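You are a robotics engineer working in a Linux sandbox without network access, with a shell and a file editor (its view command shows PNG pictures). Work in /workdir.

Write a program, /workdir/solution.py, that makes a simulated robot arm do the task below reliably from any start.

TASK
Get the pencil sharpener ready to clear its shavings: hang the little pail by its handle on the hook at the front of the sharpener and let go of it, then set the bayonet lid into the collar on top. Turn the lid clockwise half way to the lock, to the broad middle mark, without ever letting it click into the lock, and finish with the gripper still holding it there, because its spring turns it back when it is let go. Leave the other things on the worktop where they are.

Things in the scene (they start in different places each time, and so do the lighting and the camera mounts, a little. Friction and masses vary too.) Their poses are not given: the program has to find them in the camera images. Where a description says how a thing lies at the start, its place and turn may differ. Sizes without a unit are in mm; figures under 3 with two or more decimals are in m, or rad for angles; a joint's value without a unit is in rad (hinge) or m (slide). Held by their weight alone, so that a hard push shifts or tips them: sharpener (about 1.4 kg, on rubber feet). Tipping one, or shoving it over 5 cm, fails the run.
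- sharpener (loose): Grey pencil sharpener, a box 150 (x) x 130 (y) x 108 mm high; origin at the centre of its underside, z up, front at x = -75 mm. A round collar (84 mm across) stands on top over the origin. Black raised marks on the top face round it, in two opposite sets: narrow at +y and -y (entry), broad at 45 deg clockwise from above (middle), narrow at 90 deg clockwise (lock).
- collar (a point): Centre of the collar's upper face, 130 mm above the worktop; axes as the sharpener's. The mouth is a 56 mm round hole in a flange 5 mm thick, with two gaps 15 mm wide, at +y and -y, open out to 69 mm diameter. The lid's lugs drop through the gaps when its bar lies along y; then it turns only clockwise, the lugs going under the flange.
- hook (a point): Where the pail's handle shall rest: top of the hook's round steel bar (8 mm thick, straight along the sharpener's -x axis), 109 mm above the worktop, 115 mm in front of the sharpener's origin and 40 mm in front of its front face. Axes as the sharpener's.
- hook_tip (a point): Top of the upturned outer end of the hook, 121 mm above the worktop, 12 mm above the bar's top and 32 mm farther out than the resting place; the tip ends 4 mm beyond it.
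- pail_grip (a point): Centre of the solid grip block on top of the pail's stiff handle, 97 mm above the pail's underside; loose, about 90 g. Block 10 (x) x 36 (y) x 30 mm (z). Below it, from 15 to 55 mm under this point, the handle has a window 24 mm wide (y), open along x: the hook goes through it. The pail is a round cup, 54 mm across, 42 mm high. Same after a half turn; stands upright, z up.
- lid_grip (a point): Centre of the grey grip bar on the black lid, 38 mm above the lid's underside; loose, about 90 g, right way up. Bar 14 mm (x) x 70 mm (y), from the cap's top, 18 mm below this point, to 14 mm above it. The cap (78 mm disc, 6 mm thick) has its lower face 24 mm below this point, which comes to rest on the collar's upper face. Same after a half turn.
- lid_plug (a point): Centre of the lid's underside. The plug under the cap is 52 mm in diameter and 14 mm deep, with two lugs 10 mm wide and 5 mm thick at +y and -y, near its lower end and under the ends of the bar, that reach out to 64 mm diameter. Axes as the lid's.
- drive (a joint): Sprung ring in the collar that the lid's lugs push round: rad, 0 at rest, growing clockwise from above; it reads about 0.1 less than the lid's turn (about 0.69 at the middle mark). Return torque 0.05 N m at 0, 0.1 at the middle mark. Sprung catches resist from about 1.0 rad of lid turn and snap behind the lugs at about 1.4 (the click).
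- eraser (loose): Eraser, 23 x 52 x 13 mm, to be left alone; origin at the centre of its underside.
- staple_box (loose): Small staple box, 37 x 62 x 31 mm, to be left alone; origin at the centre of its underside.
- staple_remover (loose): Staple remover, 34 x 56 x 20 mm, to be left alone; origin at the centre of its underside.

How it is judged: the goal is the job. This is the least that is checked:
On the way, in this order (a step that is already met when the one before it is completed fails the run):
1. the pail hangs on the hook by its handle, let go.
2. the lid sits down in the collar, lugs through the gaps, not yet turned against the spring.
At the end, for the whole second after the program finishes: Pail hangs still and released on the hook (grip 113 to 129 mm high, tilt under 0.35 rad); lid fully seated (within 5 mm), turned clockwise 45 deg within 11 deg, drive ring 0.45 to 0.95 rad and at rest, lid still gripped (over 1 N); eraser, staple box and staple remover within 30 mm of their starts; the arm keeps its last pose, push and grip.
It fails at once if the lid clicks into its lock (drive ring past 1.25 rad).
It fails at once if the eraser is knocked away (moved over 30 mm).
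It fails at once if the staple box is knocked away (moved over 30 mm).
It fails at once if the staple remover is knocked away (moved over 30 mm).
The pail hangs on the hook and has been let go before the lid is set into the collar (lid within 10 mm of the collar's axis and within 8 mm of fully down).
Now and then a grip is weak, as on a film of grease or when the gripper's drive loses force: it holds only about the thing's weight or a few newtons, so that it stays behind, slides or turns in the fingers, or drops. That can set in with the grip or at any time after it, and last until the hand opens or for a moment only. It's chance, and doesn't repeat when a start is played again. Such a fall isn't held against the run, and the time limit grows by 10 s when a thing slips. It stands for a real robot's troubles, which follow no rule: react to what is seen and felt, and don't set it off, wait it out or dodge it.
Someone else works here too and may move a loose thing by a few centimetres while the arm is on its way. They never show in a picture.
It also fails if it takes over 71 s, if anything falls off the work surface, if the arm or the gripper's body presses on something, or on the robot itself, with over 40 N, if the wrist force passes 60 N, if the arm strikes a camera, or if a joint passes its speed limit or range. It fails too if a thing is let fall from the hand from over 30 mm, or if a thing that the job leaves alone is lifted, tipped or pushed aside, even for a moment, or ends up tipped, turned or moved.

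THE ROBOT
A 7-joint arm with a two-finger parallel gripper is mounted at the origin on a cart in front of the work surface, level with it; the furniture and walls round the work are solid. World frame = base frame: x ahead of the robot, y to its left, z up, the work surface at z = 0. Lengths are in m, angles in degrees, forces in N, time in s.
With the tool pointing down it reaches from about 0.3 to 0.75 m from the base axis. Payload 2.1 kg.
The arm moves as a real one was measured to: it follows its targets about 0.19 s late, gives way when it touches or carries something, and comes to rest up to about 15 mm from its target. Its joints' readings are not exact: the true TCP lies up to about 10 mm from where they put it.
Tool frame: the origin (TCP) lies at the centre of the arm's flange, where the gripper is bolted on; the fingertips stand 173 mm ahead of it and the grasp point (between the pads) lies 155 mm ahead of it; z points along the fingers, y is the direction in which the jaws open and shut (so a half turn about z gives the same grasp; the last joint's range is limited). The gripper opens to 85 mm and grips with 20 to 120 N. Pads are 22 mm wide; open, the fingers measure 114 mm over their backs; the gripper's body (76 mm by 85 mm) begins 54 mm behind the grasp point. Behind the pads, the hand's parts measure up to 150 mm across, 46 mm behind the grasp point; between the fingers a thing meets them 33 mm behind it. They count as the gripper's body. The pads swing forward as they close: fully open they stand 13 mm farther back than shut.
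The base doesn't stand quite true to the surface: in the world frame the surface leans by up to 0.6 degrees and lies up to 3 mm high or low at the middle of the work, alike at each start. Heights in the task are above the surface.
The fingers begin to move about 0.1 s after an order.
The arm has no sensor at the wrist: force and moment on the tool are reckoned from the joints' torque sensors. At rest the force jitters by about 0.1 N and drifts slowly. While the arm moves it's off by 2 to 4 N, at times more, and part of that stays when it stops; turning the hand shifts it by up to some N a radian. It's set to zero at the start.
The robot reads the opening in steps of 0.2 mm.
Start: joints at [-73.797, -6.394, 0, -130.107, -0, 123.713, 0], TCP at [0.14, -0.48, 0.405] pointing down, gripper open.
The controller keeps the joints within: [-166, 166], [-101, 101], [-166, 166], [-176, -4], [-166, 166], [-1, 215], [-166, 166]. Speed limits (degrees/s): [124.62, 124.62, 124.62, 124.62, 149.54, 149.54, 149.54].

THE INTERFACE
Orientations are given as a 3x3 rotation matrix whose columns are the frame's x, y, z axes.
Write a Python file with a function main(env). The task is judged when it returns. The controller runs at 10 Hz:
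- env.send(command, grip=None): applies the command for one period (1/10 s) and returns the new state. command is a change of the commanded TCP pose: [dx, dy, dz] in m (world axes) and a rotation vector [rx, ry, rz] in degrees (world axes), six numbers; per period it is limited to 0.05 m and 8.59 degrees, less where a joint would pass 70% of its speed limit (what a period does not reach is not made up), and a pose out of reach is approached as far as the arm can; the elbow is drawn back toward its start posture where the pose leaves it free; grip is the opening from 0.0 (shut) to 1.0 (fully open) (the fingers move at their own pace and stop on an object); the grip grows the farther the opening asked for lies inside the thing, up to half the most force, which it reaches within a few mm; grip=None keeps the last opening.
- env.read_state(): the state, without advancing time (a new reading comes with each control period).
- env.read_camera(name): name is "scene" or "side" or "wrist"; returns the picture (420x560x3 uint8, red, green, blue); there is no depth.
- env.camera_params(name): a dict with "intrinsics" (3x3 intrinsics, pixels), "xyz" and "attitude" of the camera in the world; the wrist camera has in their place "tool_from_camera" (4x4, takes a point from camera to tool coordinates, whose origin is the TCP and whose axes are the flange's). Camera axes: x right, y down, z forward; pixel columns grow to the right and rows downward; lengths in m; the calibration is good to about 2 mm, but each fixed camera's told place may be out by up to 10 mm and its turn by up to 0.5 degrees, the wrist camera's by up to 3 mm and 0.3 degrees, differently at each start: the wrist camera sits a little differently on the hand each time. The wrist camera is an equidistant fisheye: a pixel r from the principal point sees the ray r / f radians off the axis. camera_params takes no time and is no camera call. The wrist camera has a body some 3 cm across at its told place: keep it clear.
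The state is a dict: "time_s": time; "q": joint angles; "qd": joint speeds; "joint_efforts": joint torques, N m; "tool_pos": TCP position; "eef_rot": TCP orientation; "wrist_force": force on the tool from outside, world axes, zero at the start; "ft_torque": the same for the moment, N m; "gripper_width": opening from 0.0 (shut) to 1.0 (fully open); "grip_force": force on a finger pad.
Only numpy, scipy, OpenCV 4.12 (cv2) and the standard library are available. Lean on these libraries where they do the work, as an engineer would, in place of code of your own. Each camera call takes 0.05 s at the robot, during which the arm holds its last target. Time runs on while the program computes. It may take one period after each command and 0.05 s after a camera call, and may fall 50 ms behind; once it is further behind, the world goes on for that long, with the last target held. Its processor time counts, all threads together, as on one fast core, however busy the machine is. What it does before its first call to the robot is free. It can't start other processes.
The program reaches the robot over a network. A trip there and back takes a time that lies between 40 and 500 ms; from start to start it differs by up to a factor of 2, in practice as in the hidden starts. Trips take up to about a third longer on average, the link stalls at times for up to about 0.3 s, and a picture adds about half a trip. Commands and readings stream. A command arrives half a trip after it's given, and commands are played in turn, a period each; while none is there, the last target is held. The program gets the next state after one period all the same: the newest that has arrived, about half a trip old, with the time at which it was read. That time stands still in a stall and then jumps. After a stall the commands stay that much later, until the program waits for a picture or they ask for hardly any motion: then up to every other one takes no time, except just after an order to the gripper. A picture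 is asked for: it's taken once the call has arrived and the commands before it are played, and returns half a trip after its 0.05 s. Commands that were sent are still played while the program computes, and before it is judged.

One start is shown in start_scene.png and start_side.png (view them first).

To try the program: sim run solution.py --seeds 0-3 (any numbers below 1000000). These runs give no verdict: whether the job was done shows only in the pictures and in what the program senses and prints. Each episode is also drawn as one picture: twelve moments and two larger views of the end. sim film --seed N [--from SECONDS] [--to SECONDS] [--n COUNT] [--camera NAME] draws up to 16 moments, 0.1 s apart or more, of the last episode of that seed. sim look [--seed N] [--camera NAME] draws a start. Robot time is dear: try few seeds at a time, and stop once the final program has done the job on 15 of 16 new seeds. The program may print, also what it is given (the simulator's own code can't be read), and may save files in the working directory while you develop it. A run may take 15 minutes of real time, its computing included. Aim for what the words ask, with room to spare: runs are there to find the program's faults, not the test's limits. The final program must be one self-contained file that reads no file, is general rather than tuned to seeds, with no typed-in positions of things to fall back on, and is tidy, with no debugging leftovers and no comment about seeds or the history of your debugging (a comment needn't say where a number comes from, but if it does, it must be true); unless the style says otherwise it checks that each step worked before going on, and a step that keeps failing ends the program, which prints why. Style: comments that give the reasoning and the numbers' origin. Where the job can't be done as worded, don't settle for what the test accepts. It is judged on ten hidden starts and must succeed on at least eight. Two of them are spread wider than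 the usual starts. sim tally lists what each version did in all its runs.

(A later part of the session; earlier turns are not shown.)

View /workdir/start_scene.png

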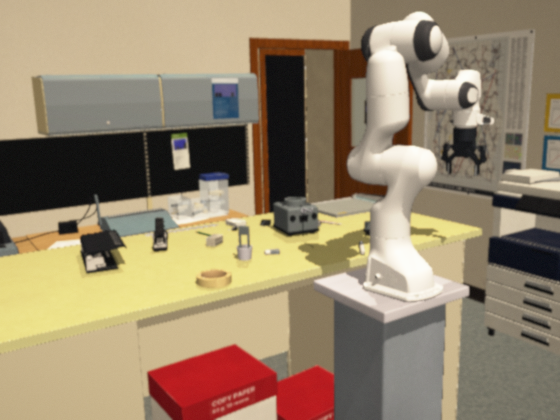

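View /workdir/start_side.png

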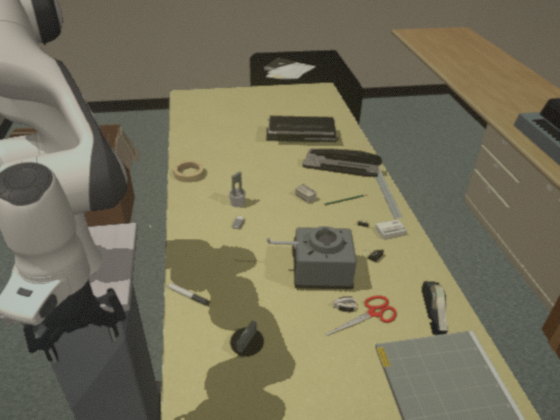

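```bash
cd /workdir; cat > dev/kin.py <<'E'
import numpy as np
from scipy.spatial.transform import Rotation as Ro
DH=[(0,.333,0),(0,0,-90),(0,.316,90),(.0825,0,90),(-.0825,.384,-90),(0,0,90),(.088,.107,90)]
def fk(q):
    T=np.eye(4);Z=[];O=[]
    for (a,d,al),t in zip(DH,np.radians(q)):
        ca,sa=np.cos(np.radians(al)),np.sin(np.radians(al));c,s=np.cos(t),np.sin(t)
        T=T@np.array([[c,-s,0,a],[s*ca,c*ca,-sa,-d*sa],[s*sa,c*sa,ca,d*ca],[0,0,0,1]]);Z.append(T[:3,2]);O.append(T[:3,3])
    Z=np.array(Z);O=np.array(O)
    return T,np.vstack([np.cross(Z,T[:3,3]-O).T,Z.T])
E
cat > dev/an.py <<'E'
import pickle,sys;sys.path.insert(0,'dev')
from kin import *
np.set_printoptions(precision=2,suppress=True,linewidth=200)
P,pics,log=pickle.load(open('dev/p1.pkl','rb'))
for i,(p,R,s) in enumerate(log):
    if not(i<48 or 150<i<185 or i>235): continue
    T,J=fk(s['q'])
    e=np.r_[p-s['tool_pos'],Ro.from_matrix(R@s['eef_rot'].T).as_rotvec()]
    print(i,round(s['time_s'],2),np.abs(T[:3,3]-s['tool_pos']).max().round(4),s['q'],np.degrees(np.linalg.pinv(J)@e),s['wrist_force'].round(1),round(s['gripper_width'],3))
E
python3 dev/an.py;  python3 -c "
import pickle,cv2,numpy as np
P,pics,log=pickle.load(open('dev/p1.pkl','rb'))
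I=[p[1][...,::-1] for p in pics[2:]]
def z(i,x,y,w,f): return cv2.resize((255*(I[i][y:y+w,x:x+w]/255)**.6).astype('u1'),(f,f),interpolation=cv2.INTER_CUBIC)
cv2.imwrite('dev/a.png',np.vstack([np.hstack([z(10,60,60,400,800),z(5,190,140,220,800)]),np.hstack([z(3,220,185,140,533),z(5,460,100,100,533),z(12,220,160,170,533),np.zeros((533,1,3),'u1')])]))
"
```

View /workdir/dev/a.png

```text
0 0.38 0.0 [ -73.8    -6.41    0.   -130.11   -0.    123.71    0.  ] [ 0.13 -0.25  0.12 -0.19  0.02 -0.07 -0.1 ] [-0.  -0.3  0. ] 1.001
1 0.48 0.0 [ -73.8    -6.41   -0.   -130.11    0.    123.71   -0.  ] [ 0.52 -0.98  0.48 -0.72  0.06 -0.26 -0.4 ] [-0.  -0.3 -0.1] 1.001
2 0.58 0.0 [ -73.77   -6.41    0.01 -130.11   -0.    123.71    0.  ] [ 1.12 -2.12  1.03 -1.56  0.14 -0.56 -0.88] [-0.7 -0.2 -0.4] 1.001
3 0.68 0.0 [ -73.6    -6.41    0.16 -130.13   -0.    123.71    0.  ] [ 1.78 -3.6   1.63 -2.63  0.25 -0.96 -1.5 ] [-1.4 -0.2 -0.6] 1.001
4 0.79 0.0 [ -73.1    -6.59    0.62 -130.33    0.    123.71   -0.08] [ 2.32 -5.13  2.08 -3.62  0.44 -1.47 -2.17] [-1.5  0.5 -0.5] 1.001
5 0.88 0.0 [ -72.41   -7.12    1.2  -130.74    0.    123.58   -0.23] [ 2.9  -6.46  2.52 -4.42  0.72 -1.99 -2.86] [-1.  -0.4 -0.3] 1.001
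6 0.99 0.0 [ -71.49   -8.08    1.93 -131.35   -0.    123.21   -0.47] [ 3.5  -7.4   2.92 -4.89  1.11 -2.43 -3.51] [-0.3  0.3 -1.3] 1.001
7 1.09 0.0 [ -70.44   -9.33    2.74 -132.04    0.    122.59   -1.  ] [ 4.16 -8.01  3.34 -5.09  1.62 -2.77 -3.89] [-2.3 -0.8 -0.8] 1.001
8 1.19 0.0 [ -69.07  -10.87    3.74 -132.82    0.07  121.79   -1.58] [ 4.74 -8.14  3.6  -4.86  2.18 -3.07 -4.2 ] [-2.1  0.6 -0.9] 1.001
9 1.27 0.0 [ -67.69  -12.28    4.7  -133.45    0.33  121.03   -2.1 ] [ 5.41 -8.22  3.97 -4.52  2.58 -3.47 -4.53] [-2.7 -0.4  0.7] 1.001
10 1.39 0.0 [ -65.48  -14.29    6.13 -134.23    0.88  119.87   -2.87] [ 5.52 -7.13  3.81 -3.34  2.76 -3.56 -4.44] [-2.8  1.  -2.2] 1.001
11 1.49 0.0 [ -63.4   -15.9     7.39 -134.69    1.44  118.81   -3.54] [ 5.73 -6.16  3.82 -2.24  2.87 -3.72 -4.38] [-3.2 -0.1 -0.9] 1.001
12 1.59 0.0 [ -61.19  -17.3     8.64 -134.91    2.01  117.75   -4.2 ] [ 5.79 -5.    3.78 -1.06  2.88 -3.78 -4.24] [-4.   0.8 -0.6] 1.001
13 1.68 0.0 [ -59.3   -18.28    9.66 -134.92    2.48  116.91   -4.72] [ 6.   -4.04  3.94  0.03  2.9  -3.98 -4.19] [-5.1  0.3 -0.6] 1.001
14 1.79 0.0 [ -56.6   -19.42   11.02 -134.92    3.09  115.99   -5.41] [ 5.44 -2.31  3.53  1.61  2.59 -3.96 -3.78] [-4.8 -0.1 -0.7] 1.001
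15 1.89 0.0 [ -54.3   -20.1    12.1  -134.73    3.52  115.28   -5.93] [ 5.03 -0.94  3.28  2.94  2.35 -4.01 -3.51] [-5.   0.3 -1. ] 1.001
16 1.98 0.0 [ -52.27  -20.4    12.99 -134.19    3.81  114.6    -6.35] [ 4.61  0.13  3.06  3.85  2.11 -3.96 -3.31] [-5.2 -0.  -1.4] 1.001
17 2.09 0.0 [ -50.    -20.43   13.9  -133.21    4.04  113.8    -6.79] [ 3.81  1.1   2.54  4.31  1.75 -3.63 -2.98] [-6.6 -0.3 -1.7] 1.001
18 2.17 0.0 [ -48.4   -20.42   14.47 -132.4     4.14  113.21   -7.09] [ 3.32  1.81  2.24  4.59  1.54 -3.39 -2.77] [-6.5 -0.5 -1.2] 1.001
19 2.29 0.0 [ -46.37  -20.29   15.07 -131.24    4.18  112.46   -7.44] [ 2.31  2.36  1.47  4.29  1.23 -2.83 -2.37] [-7.7 -0.2 -0.6] 1.001
20 2.38 0.0 [ -44.96  -19.98   15.34 -130.34    4.18  111.99   -7.65] [ 1.55  2.37  0.85  3.73  1.   -2.4  -2.06] [-7.8 -0.7 -1.6] 1.001
21 2.49 0.0 [ -43.56  -19.47   15.42 -129.39    4.18  111.58   -7.84] [ 0.78  2.    0.18  2.85  0.76 -1.97 -1.71] [-7.1 -2.1 -2. ] 1.001
22 2.59 0.0 [ -42.69  -18.98   15.42 -128.73    4.18  111.35   -7.91] [ 0.33  1.57 -0.22  2.21  0.61 -1.73 -1.53] [-6.8 -1.1 -0.7] 1.001
23 2.69 0.0 [ -42.19  -18.59   15.36 -128.33    4.18  111.25   -7.92] [ 0.12  1.2  -0.42  1.82  0.53 -1.62 -1.45] [-7.4 -1.8 -1. ] 1.001
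24 2.79 0.0 [ -41.75  -18.34   15.02 -128.16    4.18  111.21   -7.95] [ 0.07  0.98 -0.42  1.65  0.41 -1.58 -1.33] [-7.7 -1.8 -1.1] 1.001
25 2.89 0.0 [ -41.28  -18.18   14.49 -128.09    4.18  111.2    -7.98] [ 0.07  0.86 -0.32  1.58  0.27 -1.57 -1.18] [-7.7 -2.3 -1. ] 1.001
26 2.99 0.0 [ -40.78  -18.09   13.94 -128.06    4.18  111.19   -7.98] [ 0.08  0.81 -0.23  1.55  0.12 -1.55 -1.04] [-7.5 -1.9 -1. ] 1.001
27 3.08 0.0 [ -40.3   -18.05   13.46 -128.05    4.18  111.19   -7.98] [ 0.07  0.8  -0.16  1.54 -0.02 -1.54 -0.93] [-6.7 -1.9 -1.2] 1.001
28 3.19 0.0 [ -39.72  -18.02   12.93 -128.05    4.18  111.19   -7.98] [ 0.03  0.81 -0.12  1.53 -0.17 -1.53 -0.8 ] [-6.9 -2.4 -1.2] 1.001
29 3.48 0.0 [ -38.41  -17.96   11.73 -128.05    4.18  111.19   -7.98] [ 0.22  0.64  0.26  1.55 -0.42 -1.69 -0.47] [-8.  -2.  -0.4] 1.001
30 3.59 0.0 [ -38.2   -17.95   11.54 -128.05    4.18  111.18   -7.98] [ 0.97  0.14  1.    1.6  -0.16 -2.19 -0.33] [-8.2 -1.9 -0.7] 1.001
31 3.69 0.0 [ -37.87  -17.95   11.44 -128.02    4.18  111.09   -7.98] [ 2.01 -0.57  2.    1.68  0.24 -2.85 -0.15] [-8.7 -2.7 -1.3] 1.001
32 3.79 0.0 [ -37.04  -17.95   11.44 -127.84    4.18  110.78   -7.98] [ 3.01 -1.29  2.99  1.76  0.67 -3.45  0.15] [-8.5 -3.7 -1. ] 1.001
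33 3.89 0.0 [ -35.47  -17.95   11.5  -127.45    4.18  110.23   -7.98] [ 3.77 -1.77  3.81  1.95  1.03 -3.9   0.6 ] [-8.3 -3.4 -0.8] 1.001
34 3.99 0.0 [ -33.56  -17.97   12.01 -126.82    4.18  109.47   -7.98] [ 4.18 -1.81  4.3   2.35  1.36 -4.17  1.13] [-9.4 -3.   0.3] 1.001
35 4.09 0.0 [ -31.46  -18.07   12.96 -126.01    4.18  108.59   -7.76] [ 4.23 -1.29  4.41  3.02  1.61 -4.28  1.47] [-8.6 -2.7 -1.1] 1.001
36 4.18 0.0 [ -29.41  -18.15   14.03 -125.09    4.18  107.71   -7.25] [ 4.08 -0.45  4.31  3.79  1.72 -4.28  1.52] [-9.2 -3.1 -1.4] 1.001
37 4.29 0.0 [ -26.97  -18.16   15.31 -123.84    4.24  106.69   -6.51] [ 3.35  0.67  3.64  4.35  1.54 -3.92  1.37] [-8.7 -3.2 -1.1] 1.001
38 4.39 0.0 [ -24.86  -18.16   16.36 -122.68    4.31  105.82   -5.86] [ 2.52  1.63  2.86  4.57  1.25 -3.47  1.19] [-9.4 -3.  -1.1] 1.001
39 4.49 0.0 [ -22.96  -18.07   17.14 -121.54    4.31  105.06   -5.3 ] [ 1.49  2.15  1.8   4.12  0.96 -2.82  0.93] [-8.8 -3.5  0.3] 1.001
40 4.59 0.0 [ -21.35  -17.79   17.55 -120.48    4.31  104.48   -4.86] [ 0.57  2.1   0.77  3.21  0.69 -2.19  0.67] [-10.   -3.2  -0.3] 1.001
41 4.69 0.0 [ -20.18  -17.39   17.58 -119.71    4.31  104.12   -4.57] [ 0.04  1.8   0.17  2.46  0.5  -1.81  0.54] [-9.7 -3.1 -0.2] 1.001
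42 4.79 0.0 [ -19.64  -17.02   17.51 -119.27    4.31  103.97   -4.47] [-0.15  1.45 -0.06  2.03  0.41 -1.66  0.51] [-10.1  -3.9  -1.1] 1.001
43 4.89 0.0 [ -19.2   -16.7    17.09 -119.09    4.31  103.94   -4.47] [-0.14  1.18 -0.03  1.85  0.29 -1.62  0.61] [-9.9 -4.2 -1.3] 1.001
44 4.99 0.0 [ -18.69  -16.47   16.46 -119.      4.31  103.94   -4.47] [-0.08  0.99  0.1   1.76  0.15 -1.61  0.73] [-10.3  -4.5  -1.5] 1.001
45 5.09 0.0 [ -18.11  -16.31   15.82 -118.95    4.31  103.93   -4.47] [-0.05  0.88  0.2   1.71 -0.01 -1.59  0.86] [-10.1  -4.6  -1.1] 1.001
46 5.19 0.0 [ -17.49  -16.23   15.24 -118.92    4.31  103.93   -4.45] [-0.06  0.84  0.25  1.68 -0.16 -1.57  0.97] [-10.6  -5.2  -0.4] 1.001
47 5.28 0.0 [ -16.94  -16.2    14.76 -118.92    4.31  103.92   -4.38] [-0.08  0.85  0.27  1.67 -0.29 -1.56  1.01] [-10.3  -5.   -0.6] 1.001
151 16.83 0.0 [  -4.24    3.12   -4.09 -132.54   -0.44  136.33   -8.74] [-0.03  1.63  0.04  2.09  0.93 -1.15  0.07] [-8.9 -4.2 -0.9] 1.001
152 16.94 0.0 [  -4.37    3.84   -3.96 -131.97   -0.44  136.33   -8.74] [-0.04  0.89  0.05  1.52  0.92 -1.17  0.08] [-8.8 -5.3 -1.3] 1.001
153 17.04 0.0 [  -4.5     4.11   -3.86 -131.77   -0.44  136.33   -8.74] [-0.03  0.63  0.06  1.33  0.9  -1.17  0.09] [-9.4 -5.1 -0.2] 1.001
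154 17.13 0.0 [  -4.61    4.15   -3.76 -131.72   -0.44  136.33   -8.74] [-0.02  0.58  0.07  1.28  0.89 -1.17  0.1 ] [-9.5 -5.   0.1] 1.001
155 17.24 0.0 [  -4.72    4.15   -3.65 -131.69   -0.44  136.33   -8.74] [-0.02  0.58  0.07  1.25  0.88 -1.17  0.11] [-9.6 -5.  -0.2] 1.001
156 17.34 0.0 [  -4.82    4.15   -3.55 -131.68   -0.44  136.33   -8.74] [-0.02  0.58  0.06  1.24  0.86 -1.17  0.12] [-9.5 -5.1 -0.4] 1.001
157 17.62 0.0 [  -5.04    4.15   -3.33 -131.67   -0.44  136.33   -8.74] [ 0.04  0.86  0.04  1.84  0.86 -1.51  1.21] [-9.7 -5.5 -0.8] 1.001
158 17.7 0.0 [  -5.07    4.15   -3.3  -131.67   -0.44  136.33   -8.74] [ 0.21  1.61 -0.    3.5   0.91 -2.44  4.17] [-9.9 -5.2 -0.9] 1.001
159 17.81 0.0 [  -5.1     4.17   -3.28 -131.51   -0.44  136.31   -8.31] [ 0.45  2.72 -0.06  5.85  0.97 -3.81  8.17] [-10.4  -4.2  -0.9] 1.001
160 17.89 0.0 [  -5.1     4.3    -3.25 -131.03   -0.44  136.03   -7.06] [ 0.71  4.02 -0.13  8.49  1.05 -5.24 12.37] [-9.4 -3.7 -2.2] 1.001
161 18.02 0.0 [  -5.1     4.89   -3.16 -129.27   -0.44  134.97   -3.26] [ 0.91  5.13 -0.21 10.33  1.12 -6.1  14.67] [-8.9 -3.6 -0.7] 1.001
162 18.12 0.0 [  -5.1     5.77   -3.05 -126.92   -0.44  133.61    1.17] [ 1.12  6.1  -0.33 11.83  1.2  -6.76 16.52] [-8.8 -2.8 -1.7] 1.001
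163 18.22 0.0 [  -5.09    7.01   -2.96 -123.89   -0.41  131.93    6.48] [ 1.31  6.76 -0.47 12.71  1.24 -7.09 17.27] [-9.8 -3.4 -1.3] 1.001
164 18.32 0.0 [  -4.97    8.56   -2.95 -120.38   -0.29  130.04   12.26] [ 1.43  7.03 -0.61 12.88  1.25 -7.07 16.89] [-8.4 -3.7 -1.1] 1.001
165 18.38 0.0 [  -4.87    9.58   -2.95 -118.2    -0.2   128.88   15.72] [ 1.58  7.49 -0.78 13.71  1.26 -7.44 17.78] [-7.7 -1.2  0.1] 1.001
166 18.52 0.0 [  -4.56   12.2    -2.95 -112.84    0.04  126.12   23.81] [ 1.19  6.13 -0.74 10.84  1.14 -5.88 12.55] [-6.5 -1.5  0. ] 1.001
167 18.62 0.0 [  -4.33   13.99   -2.99 -109.36    0.19  124.39   28.64] [ 0.82  4.85 -0.58  8.39  1.04 -4.65  8.77] [-6.9 -0.2 -1.4] 1.001
168 18.72 0.0 [  -4.13   15.54   -3.08 -106.54    0.31  123.02   32.28] [ 0.43  3.4  -0.33  5.77  0.92 -3.36  5.14] [-6.6 -0.9 -0.8] 1.001
169 18.82 0.0 [  -4.03   16.74   -3.13 -104.48    0.37  122.06   34.69] [ 0.17  2.25 -0.13  3.81  0.84 -2.45  2.75] [-5.  -0.2 -0.9] 1.001
170 18.92 0.0 [  -4.02   17.51   -3.13 -103.29    0.38  121.54   35.88] [ 0.05  1.49 -0.    2.65  0.8  -1.95  1.58] [-3.5 -1.3 -0.4] 1.001
171 19.0 0.0 [  -4.02   17.87   -3.14 -102.8     0.38  121.34   36.32] [ 0.01  1.13  0.04  2.18  0.78 -1.75  1.15] [-4.3 -1.3 -1. ] 1.001
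172 19.09 0.0 [  -4.02   18.08   -3.14 -102.56    0.38  121.23   36.56] [-0.02  0.93  0.07  1.94  0.78 -1.64  0.91] [-3.7 -1.2 -0.9] 1.001
173 19.22 0.0 [  -4.02   18.16   -3.13 -102.43    0.38  121.15   36.7 ] [-0.03  0.84  0.09  1.81  0.77 -1.56  0.78] [-4.  -0.3 -0.8] 1.001
174 19.31 0.0 [  -4.02   18.17   -3.14 -102.4     0.38  121.12   36.75] [-0.04  0.84  0.09  1.78  0.77 -1.53  0.74] [-4.3 -0.3 -1.1] 1.001
175 19.41 0.0 [  -4.02   18.17   -3.13 -102.37    0.38  121.1    36.77] [-0.04  0.84  0.09  1.76  0.77 -1.51  0.71] [-4.5 -0.5 -1.2] 1.001
176 19.71 0.0 [  -4.02   18.17   -3.13 -102.37    0.38  121.09   36.81] [ 0.09  0.85 -0.05  1.75  0.81 -1.51  1.9 ] [-4.3 -0.2 -1. ] 1.001
177 19.81 0.0 [  -4.02   18.17   -3.14 -102.37    0.38  121.09   36.95] [ 0.44  0.86 -0.44  1.76  0.94 -1.53  5.1 ] [-4.2 -0.4 -1. ] 1.001
178 19.91 0.0 [  -4.02   18.17   -3.13 -102.37    0.38  121.09   37.8 ] [ 0.89  0.87 -0.93  1.78  1.09 -1.56  9.19] [-4.  -0.1 -0.6] 1.001
179 20.01 0.0 [  -4.02   18.17   -3.14 -102.37    0.38  121.09   40.07] [ 1.3   0.88 -1.39  1.79  1.23 -1.59 12.95] [-4.4  0.6 -0.5] 1.001
180 20.09 0.0 [  -4.02   18.17   -3.14 -102.37    0.38  121.09   43.14] [ 1.68  0.89 -1.81  1.8   1.36 -1.62 16.45] [-3.7  1.6 -0.6] 1.001
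181 20.2 0.0 [  -3.95   18.17   -3.24 -102.37    0.47  121.08   48.46] [ 1.85  0.9  -1.96  1.8   1.36 -1.61 17.74] [-3.2  0.7 -0.9] 1.001
182 20.31 0.0 [  -3.62   18.17   -3.67 -102.36    0.66  121.06   54.74] [ 1.85  0.91 -1.91  1.8   1.32 -1.59 17.49] [-2.4 -0.1 -0.6] 1.001
183 20.4 0.0 [  -3.2    18.17   -4.16 -102.37    0.84  121.04   60.4 ] [ 1.78  0.91 -1.82  1.8   1.29 -1.57 16.77] [-1.2 -0.1  0. ] 1.001
184 20.51 0.0 [  -2.68   18.18   -4.72 -102.37    1.04  121.03   66.97] [ 1.41  0.91 -1.44  1.79  1.18 -1.54 13.57] [ 0.4  0.2 -1.3] 1.001
236 26.52 0.0 [ -26.81   16.98   -4.87 -123.16    1.27  139.27   38.16] [-0.53  1.5   0.39 -0.03  0.97  2.33 -1.48] [-1.   1.  -2.1] 1.001
237 26.62 0.0 [ -26.98   18.31   -4.69 -123.18    1.27  140.37   38.16] [-0.54  0.18  0.39  0.03  0.89  1.21 -1.43] [-1.4 -0.5 -3.3] 1.001
238 26.73 0.0 [ -27.15   18.86   -4.52 -123.18    1.27  140.86   38.16] [-0.52 -0.37  0.38  0.03  0.81  0.72 -1.38] [-1.4 -0.  -1.8] 1.001
239 26.82 0.0 [ -27.29   18.86   -4.38 -123.17    1.27  140.97   38.16] [-0.49 -0.38  0.36  0.01  0.75  0.61 -1.34] [-1.1 -0.6 -0.7] 1.001
240 26.92 0.0 [ -27.41   18.86   -4.27 -123.17    1.27  141.03   38.16] [-0.47 -0.38  0.35  0.01  0.71  0.55 -1.31] [-1.3 -0.6 -0.9] 1.001
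241 26.92 0.0 [ -27.41   18.86   -4.27 -123.17    1.27  141.03   38.16] [-0.47 -0.38  0.35  0.01  0.71  0.55 -1.31] [-1.3 -0.6 -0.9] 1.001
242 27.45 0.0 [ -27.97   18.86   -3.71 -123.17    1.27  141.07   38.16] [-0.38 -0.39  0.26  0.01  0.47  0.51 -1.15] [-0.7 -0.1 -1. ] 1.001
243 27.52 0.0 [ -28.     18.86   -3.68 -123.17    1.27  141.07   38.16] [-0.38 -0.39  0.25  0.01  0.46  0.51 -1.14] [-0.7 -0.1 -1. ] 0.993
244 27.65 0.0 [ -28.07   18.86   -3.61 -123.17    1.27  141.08   38.16] [-0.37 -0.39  0.24  0.01  0.43  0.5  -1.12] [-0.9  0.  -1.1] 0.803
245 27.74 0.0 [ -28.14   18.86   -3.54 -123.17    1.27  141.08   38.16] [-0.36 -0.39  0.23  0.01  0.4   0.5  -1.1 ] [-1.  -0.1 -1.2] 0.647
246 27.84 0.0 [ -28.23   18.86   -3.45 -123.17    1.27  141.08   38.16] [-0.34 -0.39  0.21  0.01  0.36  0.5  -1.07] [-1.1 -0.  -1.1] 0.469
247 27.95 0.0 [ -28.33   18.86   -3.34 -123.17    1.27  141.08   38.16] [-0.33 -0.39  0.2   0.01  0.32  0.5  -1.04] [-1.4 -0.1 -0.9] 0.269
248 28.04 0.0 [ -28.42   18.86   -3.26 -123.17    1.27  141.08   38.16] [-0.31 -0.39  0.18  0.01  0.28  0.5  -1.02] [-1.4 -0.  -0.9] 0.098
249 28.14 0.0 [ -28.51   18.86   -3.17 -123.17    1.27  141.08   38.16] [-0.3  -0.39  0.17  0.01  0.24  0.5  -0.99] [-1.4  0.1 -0.9] 0.0
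250 28.25 0.0 [ -28.6    18.86   -3.07 -123.17    1.27  141.09   38.16] [-0.28 -0.4   0.16  0.01  0.2   0.5  -0.96] [-1.4  0.1 -1.1] 0.0
251 28.34 0.0 [ -28.68   18.86   -3.   -123.17    1.27  141.09   38.16] [-0.27 -0.4   0.14  0.01  0.17  0.5  -0.94] [-1.3  0.1 -0.8] 0.0
252 28.42 0.0 [ -28.74   18.86   -2.94 -123.17    1.27  141.09   38.16] [-0.26 -0.4   0.13  0.01  0.14  0.5  -0.92] [-1.2  0.1 -0.8] 0.0
253 28.42 0.0 [ -28.74   18.86   -2.94 -123.17    1.27  141.09   38.16] [-0.26 -0.4   0.13  0.01  0.14  0.5  -0.92] [-1.2  0.1 -0.8] 0.0
254 28.42 0.0 [ -28.74   18.86   -2.94 -123.17    1.27  141.09   38.16] [-0.26 -0.4   0.13  0.01  0.14  0.5  -0.92] [-1.2  0.1 -0.8] 0.0
255 29.1 0.0 [ -29.08   18.86   -2.59 -123.17    1.27  141.1    38.16] [-0.2  -0.4   0.08  0.01 -0.    0.49 -0.82] [-0.9  0.  -0.8] 0.0
256 29.2 0.0 [ -29.11   18.86   -2.57 -123.17    1.27  141.1    38.16] [-0.2  -0.4   0.08  0.01 -0.01  0.49 -0.82] [-0.9  0.  -0.7] 0.042
257 29.3 0.0 [ -29.14   18.86   -2.53 -123.17    1.27  141.1    38.16] [-0.19 -0.4   0.07  0.01 -0.03  0.49 -0.81] [-0.8 -0.  -0.9] 0.215
258 29.4 0.0 [ -29.19   18.86   -2.49 -123.17    1.27  141.1    38.16] [-0.19 -0.4   0.06  0.01 -0.05  0.49 -0.79] [-0.9  0.  -0.8] 0.386
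259 29.5 0.0 [ -29.24   18.86   -2.43 -123.17    1.27  141.1    38.16] [-0.18 -0.4   0.05  0.01 -0.07  0.49 -0.78] [-0.8 -0.  -0.8] 0.399
260 29.59 0.0 [ -29.29   18.86   -2.38 -123.17    1.27  141.1    38.16] [-0.17 -0.4   0.04  0.01 -0.09  0.49 -0.76] [-1.1  0.1 -0.9] 0.399
261 29.7 0.0 [ -29.35   18.86   -2.32 -123.17    1.27  141.1    38.16] [-0.16 -0.4   0.04  0.01 -0.12  0.49 -0.74] [-0.8  0.  -1.1] 0.399
262 29.79 0.0 [ -29.4    18.86   -2.27 -123.17    1.27  141.1    38.16] [-0.15 -0.41  0.03  0.01 -0.14  0.49 -0.73] [-0.9  0.3 -1.1] 0.399
263 29.88 0.0 [ -29.45   18.86   -2.23 -123.17    1.27  141.1    38.16] [-0.14 -0.41  0.02  0.01 -0.16  0.49 -0.72] [-0.9  0.3 -1. ] 0.399
264 30.0 0.0 [ -29.5    18.86   -2.17 -123.17    1.27  141.1    38.16] [-0.14 -0.41  0.01  0.01 -0.18  0.49 -0.7 ] [-0.9  0.3 -1. ] 0.399
265 30.1 0.0 [ -29.55   18.86   -2.12 -123.17    1.27  141.1    38.16] [-0.13 -0.41  0.    0.01 -0.2   0.49 -0.69] [-0.8  0.1 -0.8] 0.399
266 30.15 0.0 [ -29.57   18.86   -2.1  -123.17    1.27  141.1    38.16] [-0.12 -0.41  0.    0.01 -0.21  0.49 -0.68] [-0.8  0.2 -0.8] 0.399
267 30.15 0.0 [ -29.57   18.86   -2.1  -123.17    1.27  141.1    38.16] [-0.12 -0.41  0.    0.01 -0.21  0.49 -0.68] [-0.8  0.2 -0.8] 0.399
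268 30.64 0.0 [ -29.75   18.86   -1.93 -123.17    1.27  141.1    38.16] [-0.09 -0.38 -0.02  0.05 -0.28  0.47 -0.62] [-0.5  0.3 -0.7] 0.399
269 30.75 0.0 [ -29.76   18.86   -1.92 -123.17    1.27  141.11   38.16] [-0.07 -0.33 -0.02  0.14 -0.29  0.44 -0.59] [-0.6  0.3 -0.7] 0.399
270 30.84 0.0 [ -29.78   18.86   -1.89 -123.17    1.27  141.11   38.16] [-0.05 -0.26 -0.01  0.25 -0.3   0.39 -0.55] [-0.5  0.3 -0.5] 0.399
271 30.95 0.0 [ -29.8    18.86   -1.86 -123.15    1.27  141.11   38.16] [-0.03 -0.2  -0.02  0.33 -0.31  0.36 -0.51] [-0.8  0.2 -0.5] 0.399
272 31.04 0.0 [ -29.81   18.86   -1.82 -123.12    1.27  141.11   38.16] [-0.03 -0.18 -0.03  0.34 -0.33  0.35 -0.49] [-0.5 -0.2 -0.7] 0.399
273 31.15 0.0 [ -29.83   18.86   -1.78 -123.08    1.27  141.11   38.16] [-0.04 -0.18 -0.05  0.3  -0.34  0.35 -0.48] [-0.3 -0.1 -0.1] 0.399
274 31.25 0.0 [ -29.84   18.86   -1.74 -123.05    1.27  141.11   38.16] [-0.05 -0.18 -0.06  0.26 -0.35  0.35 -0.48] [-0.1  0.  -0.8] 0.399
275 31.35 0.0 [ -29.86   18.86   -1.71 -123.03    1.27  141.11   38.16] [-0.05 -0.18 -0.07  0.25 -0.36  0.35 -0.47] [-0.1 -0.1 -0.7] 0.399
276 31.45 0.0 [ -29.89   18.86   -1.68 -123.03    1.27  141.11   38.16] [-0.05 -0.18 -0.08  0.25 -0.37  0.35 -0.46] [-0.1 -0.  -0.7] 0.399
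277 31.55 0.0 [ -29.92   18.86   -1.65 -123.03    1.27  141.11   38.16] [-0.04 -0.18 -0.08  0.25 -0.38  0.35 -0.45] [-0.2 -0.  -0.7] 0.399
278 31.65 0.0 [ -29.95   18.86   -1.63 -123.03    1.27  141.11   38.16] [-0.03 -0.18 -0.08  0.25 -0.4   0.35 -0.44] [-0.2 -0.1 -0.7] 0.399
279 31.75 0.0 [ -29.98   18.86   -1.6  -123.03    1.27  141.11   38.16] [-0.02 -0.15 -0.08  0.29 -0.41  0.33 -0.42] [-0.3  0.  -0.7] 0.399
280 31.82 0.0 [ -29.99   18.86   -1.59 -123.03    1.27  141.11   38.16] [-0.   -0.1  -0.08  0.38 -0.42  0.3  -0.39] [-0.2 -0.  -0.6] 0.399
281 31.82 0.0 [ -29.99   18.86   -1.59 -123.03    1.27  141.11   38.16] [ 0.02 -0.03 -0.07  0.49 -0.42  0.26 -0.36] [-0.2 -0.  -0.6] 0.399
282 32.05 0.0 [ -30.04   18.86   -1.52 -123.01    1.27  141.11   38.16] [ 0.04  0.03 -0.08  0.56 -0.44  0.22 -0.32] [-0.2  0.1 -0.5] 0.399
283 32.15 0.0 [ -30.04   18.86   -1.51 -122.99    1.27  141.11   38.16] [ 0.04  0.05 -0.08  0.57 -0.45  0.21 -0.3 ] [-0.2 -0.1 -0.5] 0.399
284 32.25 0.0 [ -30.04   18.86   -1.49 -122.96    1.27  141.11   38.16] [ 0.03  0.05 -0.09  0.55 -0.45  0.21 -0.3 ] [-0.4 -0.  -0.5] 0.399
285 32.35 0.0 [ -30.04   18.86   -1.46 -122.93    1.27  141.11   38.16] [ 0.03  0.05 -0.11  0.52 -0.46  0.21 -0.29] [-0.8  0.5 -0.2] 0.399
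286 32.45 0.0 [ -30.05   18.86   -1.44 -122.9     1.27  141.11   38.16] [ 0.02  0.05 -0.12  0.48 -0.47  0.21 -0.29] [-0.5  0.5 -0.8] 0.399
287 32.55 0.0 [ -30.06   18.86   -1.41 -122.88    1.27  141.11   38.16] [ 0.01  0.05 -0.13  0.47 -0.48  0.21 -0.28] [-0.7  0.2 -0.8] 0.399
288 32.63 0.0 [ -30.08   18.86   -1.39 -122.88    1.27  141.11   38.16] [ 0.02  0.05 -0.13  0.46 -0.48  0.21 -0.28] [-0.7 -0.  -0.7] 0.399
289 32.74 0.0 [ -30.1    18.86   -1.37 -122.88    1.26  141.11   38.16] [ 0.02  0.05 -0.13  0.46 -0.49  0.21 -0.27] [-0.7  0.2 -0.6] 0.399
290 32.85 0.0 [ -30.13   18.86   -1.36 -122.88    1.25  141.11   38.16] [ 0.04  0.04 -0.13  0.44 -0.49  0.22 -0.25] [-1.   0.1 -0.5] 0.399
291 32.95 0.0 [ -30.14   18.86   -1.34 -122.88    1.25  141.11   38.16] [ 0.07  0.   -0.12  0.38 -0.5   0.24 -0.19] [-1.   0.  -0.4] 0.399
292 33.05 0.0 [ -30.16   18.86   -1.32 -122.88    1.24  141.11   38.16] [ 0.11 -0.04 -0.11  0.32 -0.5   0.27 -0.13] [-1.   0.1 -0.3] 0.399
293 33.15 0.0 [ -30.16   18.86   -1.3  -122.88    1.24  141.11   38.16] [ 0.13 -0.08 -0.11  0.26 -0.51  0.29 -0.08] [-0.9  0.2 -0.4] 0.399
294 33.24 0.0 [ -30.16   18.86   -1.27 -122.88    1.24  141.11   38.16] [ 0.13 -0.09 -0.12  0.24 -0.52  0.3  -0.06] [-0.9 -0.1 -0.4] 0.399
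295 33.34 0.0 [ -30.16   18.86   -1.23 -122.88    1.23  141.11   38.16] [ 0.11 -0.09 -0.14  0.24 -0.53  0.3  -0.05] [-0.5  0.3 -0.3] 0.399
296 33.45 0.0 [ -30.16   18.86   -1.19 -122.88    1.23  141.11   38.16] [ 0.1  -0.09 -0.16  0.24 -0.53  0.3  -0.05] [-0.5  0.4 -0.2] 0.399
297 33.54 0.0 [ -30.16   18.86   -1.18 -122.88    1.23  141.11   38.16] [ 0.09 -0.09 -0.17  0.24 -0.53  0.3  -0.05] [-0.8  0.6 -0.4] 0.399
298 33.64 0.0 [ -30.16   18.86   -1.18 -122.88    1.22  141.11   38.16] [ 0.09 -0.09 -0.17  0.24 -0.53  0.3  -0.04] [-0.7  0.5 -0.5] 0.399
299 33.75 0.0 [ -30.16   18.86   -1.18 -122.88    1.22  141.11   38.16] [ 0.09 -0.09 -0.17  0.24 -0.53  0.3  -0.04] [-0.7  0.5 -0.5] 0.399
300 33.85 0.0 [ -30.16   18.86   -1.18 -122.88    1.22  141.11   38.16] [ 0.09 -0.09 -0.17  0.24 -0.52  0.3  -0.04] [-0.8  0.5 -0.4] 0.399
301 33.95 0.0 [ -30.16   18.86   -1.17 -122.88    1.21  141.11   38.16] [ 0.1  -0.11 -0.16  0.21 -0.52  0.3  -0.02] [-0.8  0.4 -0.5] 0.399
302 34.05 0.0 [ -30.16   18.86   -1.17 -122.88    1.21  141.11   38.16] [ 0.13 -0.14 -0.15  0.16 -0.53  0.33  0.02] [-0.8  0.4 -0.4] 0.399
303 34.15 0.0 [ -30.16   18.86   -1.17 -122.88    1.21  141.11   38.16] [ 0.16 -0.18 -0.14  0.09 -0.53  0.35  0.08] [-0.7  0.5 -0.3] 0.399
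304 34.25 0.0 [ -30.16   18.86   -1.15 -122.88    1.21  141.11   38.16] [ 0.19 -0.22 -0.14  0.03 -0.54  0.37  0.13] [-0.8  0.3 -0.4] 0.399
305 34.35 0.0 [ -30.16   18.86   -1.11 -122.88    1.21  141.11   38.16] [ 0.19 -0.23 -0.16  0.01 -0.55  0.38  0.15] [-0.2  0.1 -0.6] 0.399
306 34.39 0.0 [ -30.16   18.86   -1.1  -122.88    1.2   141.11   38.16] [ 0.18 -0.23 -0.17  0.01 -0.55  0.38  0.15] [-0.3  0.1 -0.7] 0.399
307 34.39 0.0 [ -30.16   18.86   -1.1  -122.88    1.2   141.11   38.16] [ 0.18 -0.23 -0.17  0.01 -0.55  0.38  0.15] [-0.3  0.1 -0.7] 0.399
308 34.65 0.0 [ -30.16   18.86   -1.03 -122.88    1.2   141.11   38.16] [ 0.15 -0.23 -0.2   0.01 -0.56  0.38  0.16] [-0.5  0.1  0.3] 0.399
309 34.74 0.0 [ -30.16   18.86   -1.03 -122.88    1.2   141.11   38.16] [ 0.15 -0.23 -0.2   0.01 -0.56  0.38  0.16] [-0.5  0.2  0.4] 0.399
310 34.83 0.0 [ -30.16   18.86   -1.03 -122.88    1.2   141.11   38.16] [ 0.15 -0.23 -0.2   0.01 -0.56  0.38  0.16] [-0.5  0.2  0.4] 0.399
311 34.92 0.0 [ -30.16   18.86   -1.03 -122.88    1.2   141.11   38.16] [ 0.15 -0.23 -0.2   0.01 -0.56  0.38  0.17] [-0.4  0.1  0.3] 0.399
312 35.05 0.0 [ -30.16   18.86   -1.03 -122.88    1.2   141.11   38.16] [ 0.15 -0.26 -0.2   0.01 -0.56  0.36  0.17] [-0.5  0.2  0.3] 0.399
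313 35.15 0.0 [ -30.16   18.86   -1.03 -122.88    1.19  141.11   38.16] [ 0.15 -0.31 -0.2   0.02 -0.56  0.29  0.17] [-0.5  0.2  0.2] 0.399
314 35.24 0.0 [ -30.16   18.86   -1.03 -122.88    1.19  141.11   38.16] [ 0.15 -0.38 -0.21  0.02 -0.56  0.22  0.17] [-0.5  0.2  0.3] 0.399
315 35.35 0.0 [ -30.16   18.86   -1.03 -122.88    1.19  141.11   38.16] [ 0.15 -0.43 -0.21  0.03 -0.57  0.16  0.17] [-0.5  0.2  0.3] 0.399
316 35.44 0.0 [ -30.16   18.86   -1.03 -122.88    1.19  141.11   38.16] [ 0.15 -0.46 -0.21  0.03 -0.57  0.14  0.17] [-0.5  0.1  0.2] 0.399
317 35.55 0.0 [ -30.16   18.86   -1.03 -122.88    1.19  141.11   38.16] [ 0.15 -0.46 -0.21  0.03 -0.57  0.14  0.17] [-0.5  0.1  0.2] 0.399
318 35.65 0.0 [ -30.16   18.86   -1.03 -122.88    1.19  141.11   38.16] [ 0.15 -0.46 -0.21  0.03 -0.56  0.14  0.17] [-0.5  0.   0.2] 0.399
319 35.75 0.0 [ -30.16   18.86   -1.03 -122.88    1.19  141.11   38.16] [ 0.15 -0.46 -0.21  0.03 -0.56  0.14  0.17] [-0.6  0.   0.2] 0.399
320 35.85 0.0 [ -30.16   18.86   -1.03 -122.88    1.19  141.11   38.16] [ 0.15 -0.46 -0.21  0.03 -0.56  0.14  0.18] [-0.7  0.   0.3] 0.399
321 35.95 0.0 [ -30.16   18.86   -1.02 -122.88    1.19  141.11   38.16] [ 0.15 -0.46 -0.21  0.03 -0.56  0.14  0.18] [-0.7  0.1  0.4] 0.399
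322 36.05 0.0 [ -30.16   18.86   -1.02 -122.88    1.19  141.11   38.16] [ 0.15 -0.46 -0.21  0.03 -0.56  0.14  0.18] [-0.6 -0.   0.4] 0.399
323 36.15 0.0 [ -30.16   18.86   -1.02 -122.88    1.18  141.11   38.16] [ 0.15 -0.48 -0.21  0.03 -0.56  0.11  0.18] [-0.7  0.   0.4] 0.399
324 36.24 0.0 [ -30.16   18.86   -1.02 -122.88    1.18  141.11   38.16] [ 0.15 -0.54 -0.21  0.04 -0.56  0.05  0.18] [-0.6  0.   0.4] 0.399
325 36.35 0.0 [ -30.16   18.86   -1.02 -122.88    1.18  141.11   38.16] [ 0.15 -0.6  -0.21  0.04 -0.57 -0.02  0.18] [-0.6  0.   0.4] 0.399
326 36.44 0.0 [ -30.16   18.86   -1.02 -122.88    1.18  141.11   38.16] [ 0.15 -0.66 -0.21  0.05 -0.57 -0.08  0.18] [-0.7  0.1  0.4] 0.399
327 36.55 0.0 [ -30.16   18.86   -1.02 -122.88    1.18  141.11   38.16] [ 0.15 -0.68 -0.22  0.05 -0.57 -0.11  0.18] [-0.6  0.1  0.3] 0.399
328 36.65 0.0 [ -30.16   18.86   -1.02 -122.87    1.18  141.11   38.16] [ 0.15 -0.68 -0.22  0.04 -0.57 -0.11  0.18] [-1.   0.2  0.2] 0.399
329 36.73 0.0 [ -30.16   18.85   -1.02 -122.86    1.18  141.11   38.16] [ 0.15 -0.67 -0.22  0.03 -0.57 -0.11  0.18] [-1.   0.2  0.1] 0.399
330 36.85 0.0 [ -30.16   18.83   -1.02 -122.86    1.18  141.11   38.16] [ 0.15 -0.65 -0.22  0.03 -0.57 -0.11  0.18] [-0.7  0.2  0.6] 0.399
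331 36.95 0.0 [ -30.16   18.81   -1.02 -122.86    1.18  141.11   38.16] [ 0.14 -0.63 -0.22  0.03 -0.57 -0.11  0.18] [-0.5  0.4  0.5] 0.399
332 37.05 0.0 [ -30.16   18.81   -1.02 -122.86    1.18  141.11   38.16] [ 0.14 -0.63 -0.22  0.03 -0.57 -0.11  0.18] [-0.5  0.2  0.2] 0.399
333 37.14 0.0 [ -30.16   18.8    -1.02 -122.86    1.18  141.11   38.16] [ 0.14 -0.63 -0.22  0.03 -0.57 -0.11  0.18] [-0.6  0.2  0.3] 0.399
334 37.25 0.0 [ -30.16   18.8    -1.02 -122.86    1.18  141.11   38.16] [ 0.13 -0.68 -0.22 -0.05 -0.56 -0.08  0.16] [-0.6  0.2  0.3] 0.399
335 37.34 0.0 [ -30.16   18.8    -1.02 -122.86    1.18  141.11   38.16] [ 0.09 -0.79 -0.24 -0.23 -0.56 -0.01  0.11] [-0.5  0.1  0.2] 0.399
336 37.44 0.0 [ -30.16   18.8    -1.02 -122.86    1.18  141.11   38.16] [ 0.05 -0.93 -0.25 -0.45 -0.55  0.07  0.04] [-0.5  0.1  0.3] 0.399
337 37.55 0.0 [ -30.17   18.8    -1.02 -122.86    1.17  141.11   38.16] [ 0.02 -1.04 -0.26 -0.63 -0.55  0.14 -0.02] [-0.4  0.1  0.3] 0.399
338 37.64 0.0 [ -30.2    18.8    -1.02 -122.86    1.17  141.11   38.16] [ 0.02 -1.09 -0.26 -0.71 -0.55  0.17 -0.03] [-0.5 -0.2  0.1] 0.399
339 37.74 0.0 [ -30.25   18.79   -1.02 -122.86    1.16  141.11   38.16] [ 0.05 -1.08 -0.23 -0.71 -0.55  0.17 -0.03] [-0.9 -0.4  0.8] 0.399
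340 37.85 0.0 [ -30.31   18.78   -1.02 -122.86    1.15  141.11   38.16] [ 0.08 -1.07 -0.21 -0.71 -0.55  0.17 -0.02] [-0.8 -0.1  0.5] 0.399
341 37.95 0.0 [ -30.35   18.77   -1.02 -122.86    1.15  141.11   38.16] [ 0.1  -1.06 -0.19 -0.71 -0.56  0.17 -0.01] [-0.9  0.2  0.3] 0.399
342 38.04 0.0 [ -30.36   18.76   -1.02 -122.86    1.15  141.11   38.16] [ 0.11 -1.05 -0.18 -0.71 -0.56  0.17 -0.01] [-1.   0.2  0.3] 0.399
343 38.15 0.0 [ -30.36   18.76   -1.02 -122.86    1.14  141.11   38.16] [ 0.11 -1.05 -0.18 -0.71 -0.56  0.17 -0.01] [-0.9  0.1  0.2] 0.399
344 38.25 0.0 [ -30.36   18.76   -1.02 -122.86    1.14  141.11   38.16] [ 0.11 -1.05 -0.18 -0.71 -0.56  0.17 -0.01] [-0.9  0.1  0.1] 0.399
345 38.35 0.0 [ -30.36   18.76   -1.02 -122.86    1.14  141.11   38.16] [ 0.08 -1.02 -0.19 -0.66 -0.55  0.15 -0.05] [-0.8  0.1  0.2] 0.399
346 38.45 0.0 [ -30.36   18.76   -1.02 -122.86    1.14  141.11   38.16] [ 0.02 -0.95 -0.22 -0.55 -0.54  0.11 -0.14] [-0.8  0.1  0.1] 0.399
347 38.54 0.0 [ -30.36   18.76   -1.02 -122.86    1.14  141.11   38.16] [-0.06 -0.87 -0.24 -0.42 -0.52  0.05 -0.25] [-0.7  0.1  0.1] 0.399
348 38.65 0.0 [ -30.37   18.76   -1.02 -122.86    1.14  141.11   38.16] [-0.11 -0.8  -0.26 -0.3  -0.51  0.01 -0.34] [-0.9  0.4 -0.1] 0.399
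349 38.74 0.0 [ -30.42   18.76   -1.02 -122.86    1.13  141.11   38.16] [-0.11 -0.77 -0.25 -0.26 -0.51 -0.01 -0.37] [-0.5  0.4 -0.1] 0.399
350 38.81 0.0 [ -30.47   18.76   -1.02 -122.86    1.12  141.11   38.16] [-0.09 -0.77 -0.23 -0.26 -0.52 -0.01 -0.37] [-0.6 -0.1 -0.3] 0.399
351 38.95 0.0 [ -30.59   18.76   -1.02 -122.86    1.1   141.11   38.16] [-0.02 -0.77 -0.17 -0.26 -0.52 -0.   -0.35] [ 0.1  0.8 -0.5] 0.399
352 39.05 0.0 [ -30.65   18.76   -1.02 -122.86    1.09  141.11   38.16] [ 0.01 -0.77 -0.14 -0.26 -0.53 -0.   -0.34] [-0.6  1.  -0.1] 0.399
353 39.15 0.0 [ -30.67   18.76   -1.02 -122.86    1.09  141.11   38.16] [ 0.02 -0.77 -0.13 -0.26 -0.53 -0.   -0.34] [-0.7  1.7 -0.2] 0.399
354 39.25 0.0 [ -30.67   18.76   -1.02 -122.86    1.09  141.11   38.16] [ 0.02 -0.77 -0.13 -0.25 -0.53 -0.   -0.33] [-0.8  1.6 -0.2] 0.399
355 39.35 0.0 [ -30.67   18.76   -1.02 -122.86    1.09  141.11   38.16] [ 0.02 -0.77 -0.13 -0.26 -0.53 -0.   -0.33] [-0.8  1.6 -0.2] 0.399
356 39.44 0.0 [ -30.67   18.76   -1.02 -122.86    1.09  141.11   38.16] [ 0.02 -0.72 -0.13 -0.26 -0.52  0.05 -0.34] [-0.6  1.6 -0.2] 0.399
357 39.55 0.0 [ -30.67   18.76   -1.02 -122.86    1.08  141.11   38.16] [ 0.02 -0.61 -0.13 -0.27 -0.52  0.17 -0.34] [-0.7  1.7 -0.2] 0.399
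358 39.65 0.0 [ -30.67   18.76   -1.02 -122.86    1.08  141.11   38.16] [ 0.02 -0.47 -0.13 -0.28 -0.51  0.31 -0.34] [-0.8  1.7 -0.1] 0.399
359 39.75 0.0 [ -30.67   18.76   -1.02 -122.86    1.08  141.11   38.16] [ 0.02 -0.36 -0.12 -0.29 -0.5   0.43 -0.35] [-0.7  1.7 -0.1] 0.399
360 39.84 0.0 [ -30.67   18.76   -1.02 -122.86    1.08  141.11   38.16] [ 0.02 -0.32 -0.12 -0.3  -0.5   0.49 -0.35] [-0.7  1.8 -0.1] 0.399
361 39.95 0.0 [ -30.67   18.76   -1.02 -122.86    1.08  141.11   38.16] [ 0.02 -0.32 -0.12 -0.3  -0.5   0.49 -0.35] [-0.6  1.7 -0.1] 0.399
362 40.05 0.0 [ -30.67   18.76   -1.02 -122.86    1.08  141.11   38.16] [ 0.02 -0.32 -0.12 -0.3  -0.5   0.49 -0.35] [-0.7  1.8 -0.1] 0.399
363 40.15 0.0 [ -30.67   18.76   -1.02 -122.86    1.07  141.11   38.16] [ 0.02 -0.32 -0.12 -0.3  -0.5   0.49 -0.35] [-0.7  1.8 -0.2] 0.399
364 40.25 0.0 [ -30.67   18.76   -1.02 -122.86    1.07  141.11   38.16] [ 0.02 -0.32 -0.12 -0.3  -0.49  0.49 -0.35] [-0.7  1.7 -0.2] 0.399
365 40.35 0.0 [ -30.67   18.76   -1.02 -122.86    1.07  141.11   38.16] [ 0.01 -0.32 -0.12 -0.3  -0.49  0.49 -0.35] [-0.7  1.7 -0.2] 0.399
366 40.45 0.0 [ -30.67   18.76   -1.02 -122.86    1.07  141.11   38.16] [ 0.01 -0.32 -0.12 -0.3  -0.49  0.49 -0.35] [-0.7  1.8 -0.2] 0.399
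```

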